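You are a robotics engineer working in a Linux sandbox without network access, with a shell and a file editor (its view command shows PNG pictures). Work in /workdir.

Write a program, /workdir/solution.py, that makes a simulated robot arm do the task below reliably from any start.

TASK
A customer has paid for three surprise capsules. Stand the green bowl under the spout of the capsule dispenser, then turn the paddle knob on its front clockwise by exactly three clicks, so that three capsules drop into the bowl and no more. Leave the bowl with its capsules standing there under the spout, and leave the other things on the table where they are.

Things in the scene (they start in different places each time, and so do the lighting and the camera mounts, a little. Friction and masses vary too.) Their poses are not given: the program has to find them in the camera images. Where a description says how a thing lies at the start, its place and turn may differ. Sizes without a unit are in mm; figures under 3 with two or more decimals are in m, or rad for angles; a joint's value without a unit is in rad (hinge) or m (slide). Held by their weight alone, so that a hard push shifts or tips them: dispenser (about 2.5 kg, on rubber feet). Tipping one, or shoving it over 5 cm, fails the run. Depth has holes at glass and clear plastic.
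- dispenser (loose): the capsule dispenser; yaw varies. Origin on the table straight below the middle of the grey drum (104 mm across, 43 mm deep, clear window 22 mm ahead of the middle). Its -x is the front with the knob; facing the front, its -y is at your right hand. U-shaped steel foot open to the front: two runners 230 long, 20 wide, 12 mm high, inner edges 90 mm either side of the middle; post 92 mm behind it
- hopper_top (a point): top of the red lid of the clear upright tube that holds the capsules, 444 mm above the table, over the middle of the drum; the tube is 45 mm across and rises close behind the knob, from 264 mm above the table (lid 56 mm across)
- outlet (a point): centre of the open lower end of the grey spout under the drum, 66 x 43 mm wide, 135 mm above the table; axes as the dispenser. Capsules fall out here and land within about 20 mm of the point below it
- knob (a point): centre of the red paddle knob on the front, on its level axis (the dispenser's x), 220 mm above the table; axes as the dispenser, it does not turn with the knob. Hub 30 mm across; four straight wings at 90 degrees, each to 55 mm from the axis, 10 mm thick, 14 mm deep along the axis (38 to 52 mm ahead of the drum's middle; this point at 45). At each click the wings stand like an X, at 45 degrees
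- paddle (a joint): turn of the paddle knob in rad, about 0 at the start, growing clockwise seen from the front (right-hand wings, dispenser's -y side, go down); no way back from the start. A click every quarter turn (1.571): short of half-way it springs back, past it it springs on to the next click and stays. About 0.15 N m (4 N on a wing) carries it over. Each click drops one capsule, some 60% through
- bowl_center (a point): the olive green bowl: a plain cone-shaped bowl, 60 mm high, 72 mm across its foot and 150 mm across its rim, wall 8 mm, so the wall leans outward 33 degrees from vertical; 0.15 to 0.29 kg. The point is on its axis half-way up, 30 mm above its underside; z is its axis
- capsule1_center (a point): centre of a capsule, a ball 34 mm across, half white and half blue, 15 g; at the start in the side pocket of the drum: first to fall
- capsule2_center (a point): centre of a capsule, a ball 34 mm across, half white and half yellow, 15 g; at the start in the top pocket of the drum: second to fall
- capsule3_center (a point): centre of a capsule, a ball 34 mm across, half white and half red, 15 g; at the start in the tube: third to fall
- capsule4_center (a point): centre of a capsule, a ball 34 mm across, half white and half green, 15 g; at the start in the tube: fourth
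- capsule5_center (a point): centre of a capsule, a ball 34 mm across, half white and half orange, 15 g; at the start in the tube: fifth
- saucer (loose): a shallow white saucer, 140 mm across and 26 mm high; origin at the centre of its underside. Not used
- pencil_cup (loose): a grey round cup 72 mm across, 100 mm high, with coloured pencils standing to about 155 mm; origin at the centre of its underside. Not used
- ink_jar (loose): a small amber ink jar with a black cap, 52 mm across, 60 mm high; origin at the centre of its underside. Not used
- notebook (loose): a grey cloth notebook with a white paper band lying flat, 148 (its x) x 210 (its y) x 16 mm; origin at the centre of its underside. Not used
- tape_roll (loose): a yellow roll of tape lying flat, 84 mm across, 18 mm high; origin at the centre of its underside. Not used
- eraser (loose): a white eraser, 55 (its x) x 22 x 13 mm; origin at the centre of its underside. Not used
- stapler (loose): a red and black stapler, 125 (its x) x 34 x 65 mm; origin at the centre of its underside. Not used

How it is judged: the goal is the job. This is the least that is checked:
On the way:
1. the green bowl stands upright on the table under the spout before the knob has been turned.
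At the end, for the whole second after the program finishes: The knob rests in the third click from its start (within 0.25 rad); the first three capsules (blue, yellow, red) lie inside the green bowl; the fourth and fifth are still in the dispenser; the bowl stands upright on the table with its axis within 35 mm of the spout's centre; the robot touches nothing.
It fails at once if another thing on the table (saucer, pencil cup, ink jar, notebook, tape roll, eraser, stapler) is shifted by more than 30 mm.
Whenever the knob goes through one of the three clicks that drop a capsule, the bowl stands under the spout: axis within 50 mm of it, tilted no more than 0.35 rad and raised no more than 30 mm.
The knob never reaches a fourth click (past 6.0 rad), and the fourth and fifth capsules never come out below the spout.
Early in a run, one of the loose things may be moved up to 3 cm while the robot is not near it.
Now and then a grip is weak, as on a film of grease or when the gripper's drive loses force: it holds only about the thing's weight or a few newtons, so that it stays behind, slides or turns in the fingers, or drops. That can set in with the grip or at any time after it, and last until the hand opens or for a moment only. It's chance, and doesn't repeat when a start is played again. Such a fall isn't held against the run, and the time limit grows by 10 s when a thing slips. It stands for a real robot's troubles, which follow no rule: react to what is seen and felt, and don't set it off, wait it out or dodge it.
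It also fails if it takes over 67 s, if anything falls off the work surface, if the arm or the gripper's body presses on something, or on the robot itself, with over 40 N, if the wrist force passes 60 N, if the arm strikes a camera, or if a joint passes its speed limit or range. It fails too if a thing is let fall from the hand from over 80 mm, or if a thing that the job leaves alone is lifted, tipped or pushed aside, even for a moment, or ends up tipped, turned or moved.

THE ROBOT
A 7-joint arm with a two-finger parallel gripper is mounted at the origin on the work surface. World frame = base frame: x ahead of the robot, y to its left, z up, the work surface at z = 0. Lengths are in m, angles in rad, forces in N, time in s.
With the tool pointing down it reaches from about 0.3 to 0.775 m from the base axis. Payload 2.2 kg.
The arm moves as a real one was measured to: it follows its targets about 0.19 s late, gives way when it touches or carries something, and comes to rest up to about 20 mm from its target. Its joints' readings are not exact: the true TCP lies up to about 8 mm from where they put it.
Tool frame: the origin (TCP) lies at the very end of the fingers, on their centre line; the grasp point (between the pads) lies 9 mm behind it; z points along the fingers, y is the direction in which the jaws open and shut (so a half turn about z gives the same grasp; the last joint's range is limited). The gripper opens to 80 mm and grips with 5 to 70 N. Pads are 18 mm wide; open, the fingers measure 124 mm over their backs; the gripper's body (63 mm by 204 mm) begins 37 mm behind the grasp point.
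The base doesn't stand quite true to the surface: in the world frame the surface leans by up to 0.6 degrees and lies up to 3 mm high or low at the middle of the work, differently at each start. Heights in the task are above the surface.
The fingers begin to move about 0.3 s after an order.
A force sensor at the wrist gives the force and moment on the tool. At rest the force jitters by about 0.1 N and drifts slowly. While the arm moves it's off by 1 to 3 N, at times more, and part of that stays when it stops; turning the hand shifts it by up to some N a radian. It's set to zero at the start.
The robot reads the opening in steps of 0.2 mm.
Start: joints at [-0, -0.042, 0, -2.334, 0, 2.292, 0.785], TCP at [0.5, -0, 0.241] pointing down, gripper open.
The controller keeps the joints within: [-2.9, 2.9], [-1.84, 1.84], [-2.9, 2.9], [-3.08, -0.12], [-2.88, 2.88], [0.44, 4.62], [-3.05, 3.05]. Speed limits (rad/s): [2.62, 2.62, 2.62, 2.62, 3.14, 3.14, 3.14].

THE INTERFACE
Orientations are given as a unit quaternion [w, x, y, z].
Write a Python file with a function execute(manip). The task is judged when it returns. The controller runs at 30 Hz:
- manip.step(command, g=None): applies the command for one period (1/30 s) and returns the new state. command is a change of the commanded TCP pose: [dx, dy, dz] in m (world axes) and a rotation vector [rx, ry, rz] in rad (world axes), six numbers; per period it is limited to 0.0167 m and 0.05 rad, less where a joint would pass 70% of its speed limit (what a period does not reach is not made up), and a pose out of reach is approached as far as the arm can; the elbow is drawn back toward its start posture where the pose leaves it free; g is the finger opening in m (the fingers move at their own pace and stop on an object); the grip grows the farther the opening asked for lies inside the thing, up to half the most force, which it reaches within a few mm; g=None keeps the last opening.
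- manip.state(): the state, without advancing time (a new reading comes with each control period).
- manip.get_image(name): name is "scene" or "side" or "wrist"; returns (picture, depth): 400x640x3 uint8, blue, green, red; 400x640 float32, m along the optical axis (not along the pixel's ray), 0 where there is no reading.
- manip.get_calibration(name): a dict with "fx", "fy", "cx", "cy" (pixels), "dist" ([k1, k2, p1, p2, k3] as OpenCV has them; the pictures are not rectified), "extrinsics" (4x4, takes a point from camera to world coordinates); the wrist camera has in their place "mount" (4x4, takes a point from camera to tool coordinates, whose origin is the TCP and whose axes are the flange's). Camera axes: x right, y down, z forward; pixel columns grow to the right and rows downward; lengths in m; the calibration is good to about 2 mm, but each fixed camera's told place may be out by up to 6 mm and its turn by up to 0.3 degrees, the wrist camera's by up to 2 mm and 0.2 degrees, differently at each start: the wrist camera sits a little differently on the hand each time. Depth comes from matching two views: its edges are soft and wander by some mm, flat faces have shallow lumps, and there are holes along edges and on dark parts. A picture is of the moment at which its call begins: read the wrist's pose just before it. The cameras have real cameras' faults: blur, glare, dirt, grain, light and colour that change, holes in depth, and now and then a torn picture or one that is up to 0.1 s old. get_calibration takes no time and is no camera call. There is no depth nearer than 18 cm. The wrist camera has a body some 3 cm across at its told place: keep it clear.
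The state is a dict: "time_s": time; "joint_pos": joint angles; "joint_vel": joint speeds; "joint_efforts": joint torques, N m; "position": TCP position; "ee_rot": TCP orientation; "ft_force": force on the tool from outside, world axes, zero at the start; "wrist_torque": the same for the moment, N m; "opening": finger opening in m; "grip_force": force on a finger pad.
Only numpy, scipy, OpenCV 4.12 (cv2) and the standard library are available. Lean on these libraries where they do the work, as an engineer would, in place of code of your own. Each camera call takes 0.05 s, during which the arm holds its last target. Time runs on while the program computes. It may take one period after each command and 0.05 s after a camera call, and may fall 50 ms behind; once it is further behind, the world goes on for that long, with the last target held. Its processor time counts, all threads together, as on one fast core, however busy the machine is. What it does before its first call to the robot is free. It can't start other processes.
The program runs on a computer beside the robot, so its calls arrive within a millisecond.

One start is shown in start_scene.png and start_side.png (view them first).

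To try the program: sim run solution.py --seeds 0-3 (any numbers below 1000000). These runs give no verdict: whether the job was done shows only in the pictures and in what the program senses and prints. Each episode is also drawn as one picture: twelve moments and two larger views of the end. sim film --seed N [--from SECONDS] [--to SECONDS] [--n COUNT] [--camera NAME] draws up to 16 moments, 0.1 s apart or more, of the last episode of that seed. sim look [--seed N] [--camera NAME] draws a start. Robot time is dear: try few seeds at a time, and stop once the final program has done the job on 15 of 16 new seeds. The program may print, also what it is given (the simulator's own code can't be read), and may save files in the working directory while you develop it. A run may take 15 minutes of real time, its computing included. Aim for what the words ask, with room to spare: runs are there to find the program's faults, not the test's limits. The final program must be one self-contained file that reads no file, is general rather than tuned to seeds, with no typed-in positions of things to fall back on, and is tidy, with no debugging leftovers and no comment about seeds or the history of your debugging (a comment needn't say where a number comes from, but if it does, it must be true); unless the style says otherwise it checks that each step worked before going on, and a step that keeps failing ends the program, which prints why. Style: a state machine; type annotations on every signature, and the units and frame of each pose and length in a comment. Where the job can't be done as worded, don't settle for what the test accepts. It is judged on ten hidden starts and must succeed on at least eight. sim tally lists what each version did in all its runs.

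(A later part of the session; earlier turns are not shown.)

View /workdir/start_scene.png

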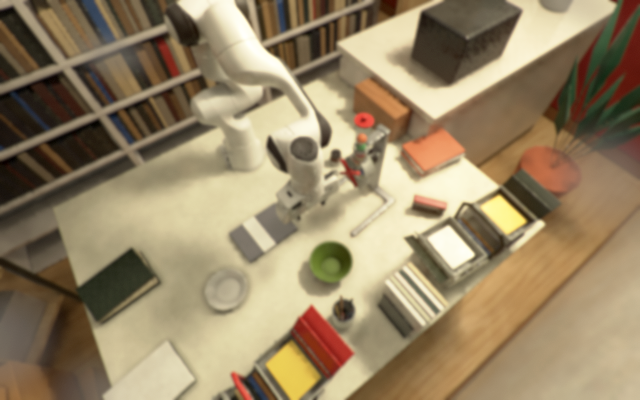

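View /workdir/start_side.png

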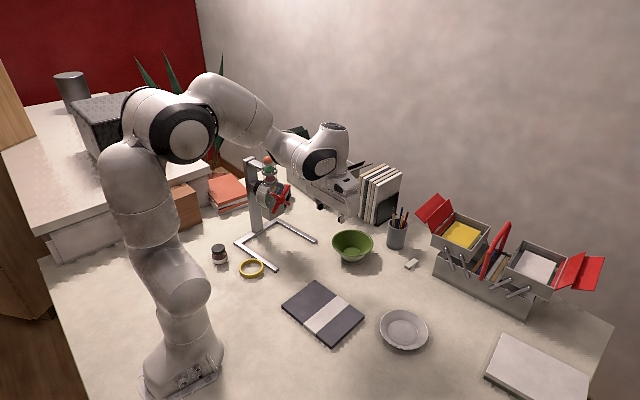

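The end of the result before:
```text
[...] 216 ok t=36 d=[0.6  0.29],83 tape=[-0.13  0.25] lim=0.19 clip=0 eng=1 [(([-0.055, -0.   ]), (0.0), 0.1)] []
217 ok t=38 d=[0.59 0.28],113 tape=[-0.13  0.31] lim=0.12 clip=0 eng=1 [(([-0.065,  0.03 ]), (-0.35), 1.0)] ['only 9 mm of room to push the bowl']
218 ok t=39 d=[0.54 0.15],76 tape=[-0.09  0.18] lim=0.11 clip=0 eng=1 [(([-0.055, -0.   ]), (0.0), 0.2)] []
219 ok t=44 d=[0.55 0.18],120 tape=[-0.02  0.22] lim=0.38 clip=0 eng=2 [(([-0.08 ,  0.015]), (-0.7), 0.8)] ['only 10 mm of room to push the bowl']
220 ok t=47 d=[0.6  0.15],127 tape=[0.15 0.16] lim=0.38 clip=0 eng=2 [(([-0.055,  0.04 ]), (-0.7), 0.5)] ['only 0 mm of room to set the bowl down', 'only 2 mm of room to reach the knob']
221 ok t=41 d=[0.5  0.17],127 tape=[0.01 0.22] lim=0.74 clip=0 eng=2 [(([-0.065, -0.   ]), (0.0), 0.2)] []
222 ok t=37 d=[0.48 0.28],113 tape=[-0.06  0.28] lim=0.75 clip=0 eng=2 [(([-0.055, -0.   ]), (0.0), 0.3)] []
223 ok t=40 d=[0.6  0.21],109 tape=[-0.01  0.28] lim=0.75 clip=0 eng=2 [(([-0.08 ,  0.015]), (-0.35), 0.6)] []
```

```bash
cd /workdir; md5sum solution.py; sim run solution.py --seeds 100-107 > dev/f1.txt; grep -v -E "printed|s  [A-Z_]+$|quarter" dev/f1.txt; grep quarter dev/f1.txt | awk '{printf $6" "}'
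```

```text
4d19d95de39d4a5baeefe234b1315269  solution.py
seed 100: ran (43.7 s, 0.28 s of it while the program computed)
  peaks (forces smoothed over 0.04 s; joint_speed as a share of its limit): {'wrist_N': 6.25, 'joint_speed': 0.46}
     20.3 s    the bowl is 89 mm short of the spout and -1 mm to its left
     26.9 s    the bowl is -2 mm short of the spout and 0 mm to its left
     42.4 s    3 clicks felt, 3 capsules in the bowl, 3 mm off the spout
     42.4 s  done: three capsules lie in the bowl under the spout
seed 101: ran (45.32 s, 0.43 s of it while the program computed)
  peaks (forces smoothed over 0.04 s; joint_speed as a share of its limit): {'wrist_N': 6.82, 'joint_speed': 0.48}
     20.3 s    the bowl is 60 mm short of the spout and -1 mm to its left
     26.3 s    the bowl is -1 mm short of the spout and 1 mm to its left
     44.0 s    3 clicks felt, 3 capsules in the bowl, 2 mm off the spout
     44.0 s  done: three capsules lie in the bowl under the spout
seed 102: ran (43.98 s, 0.37 s of it while the program computed)
  peaks (forces smoothed over 0.04 s; joint_speed as a share of its limit): {'wrist_N': 6.56, 'joint_speed': 0.45}
     20.3 s    the bowl is 83 mm short of the spout and -7 mm to its left
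     27.8 s    the bowl is -4 mm short of the spout and -2 mm to its left
     42.6 s    3 clicks felt, 3 capsules in the bowl, 4 mm off the spout
     42.6 s  done: three capsules lie in the bowl under the spout
seed 103: ran (51.37 s, 0.6 s of it while the program computed)
  peaks (forces smoothed over 0.04 s; joint_speed as a share of its limit): {'wrist_N': 7.51, 'joint_speed': 0.47}
      8.5 s    fault: the bowl slipped
     25.7 s    the bowl is 86 mm short of the spout and 8 mm to its left
     32.7 s    the bowl is -2 mm short of the spout and -0 mm to its left
     50.0 s    3 clicks felt, 3 capsules in the bowl, 2 mm off the spout
     50.0 s  done: three capsules lie in the bowl under the spout
seed 104: ran (43.79 s, 0.38 s of it while the program computed)
  peaks (forces smoothed over 0.04 s; joint_speed as a share of its limit): {'wrist_N': 6.07, 'joint_speed': 0.47}
     21.0 s    the bowl is 59 mm short of the spout and -2 mm to its left
     26.9 s    the bowl is 1 mm short of the spout and -2 mm to its left
     42.4 s    3 clicks felt, 3 capsules in the bowl, 2 mm off the spout
     42.4 s  done: three capsules lie in the bowl under the spout
seed 105: ran (44.75 s, 0.57 s of it while the program computed)
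  peaks (forces smoothed over 0.04 s; joint_speed as a share of its limit): {'wrist_N': 7.33, 'joint_speed': 0.49}
     21.0 s    the bowl is 87 mm short of the spout and -1 mm to its left
     27.6 s    the bowl is -0 mm short of the spout and -4 mm to its left
     43.3 s    3 clicks felt, 3 capsules in the bowl, 4 mm off the spout
     43.3 s  done: three capsules lie in the bowl under the spout
seed 106: ran (44.51 s, 0.53 s of it while the program computed)
  peaks (forces smoothed over 0.04 s; joint_speed as a share of its limit): {'wrist_N': 6.28, 'joint_speed': 0.46}
     19.6 s    the bowl is 85 mm short of the spout and -1 mm to its left
     26.1 s    the bowl is -3 mm short of the spout and 1 mm to its left
     43.2 s    3 clicks felt, 3 capsules in the bowl, 4 mm off the spout
     43.2 s  done: three capsules lie in the bowl under the spout
seed 107: ran (42.98 s, 0.89 s of it while the program computed)
  peaks (forces smoothed over 0.04 s; joint_speed as a share of its limit): {'wrist_N': 6.32, 'joint_speed': 0.47}
     18.2 s    the bowl is 67 mm short of the spout and 3 mm to its left
     25.0 s    the bowl is -2 mm short of the spout and -5 mm to its left
     41.6 s    3 clicks felt, 3 capsules in the bowl, 7 mm off the spout
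     41.6 s  done: three capsules lie in the bowl under the spout
seed 100 drawn, picture: /workdir/pics/film_42_100.png
seed 101 drawn, picture: /workdir/pics/film_42_101.png
seed 102 drawn, picture: /workdir/pics/film_42_102.png
seed 103 drawn, picture: /workdir/pics/film_42_103.png
seed 104 drawn, picture: /workdir/pics/film_42_104.png
seed 105 drawn, picture: /workdir/pics/film_42_105.png
seed 106 drawn, picture: /workdir/pics/film_42_106.png
seed 107 drawn, picture: /workdir/pics/film_42_107.png
8 run
0.20 0.17 0.19 0.18 0.15 0.25 0.20 0.17 0.20 0.16 0.16 0.14 0.18 0.17 0.18 0.17 0.14 0.20 0.16 0.15 0.14 0.16 0.16 0.13
```

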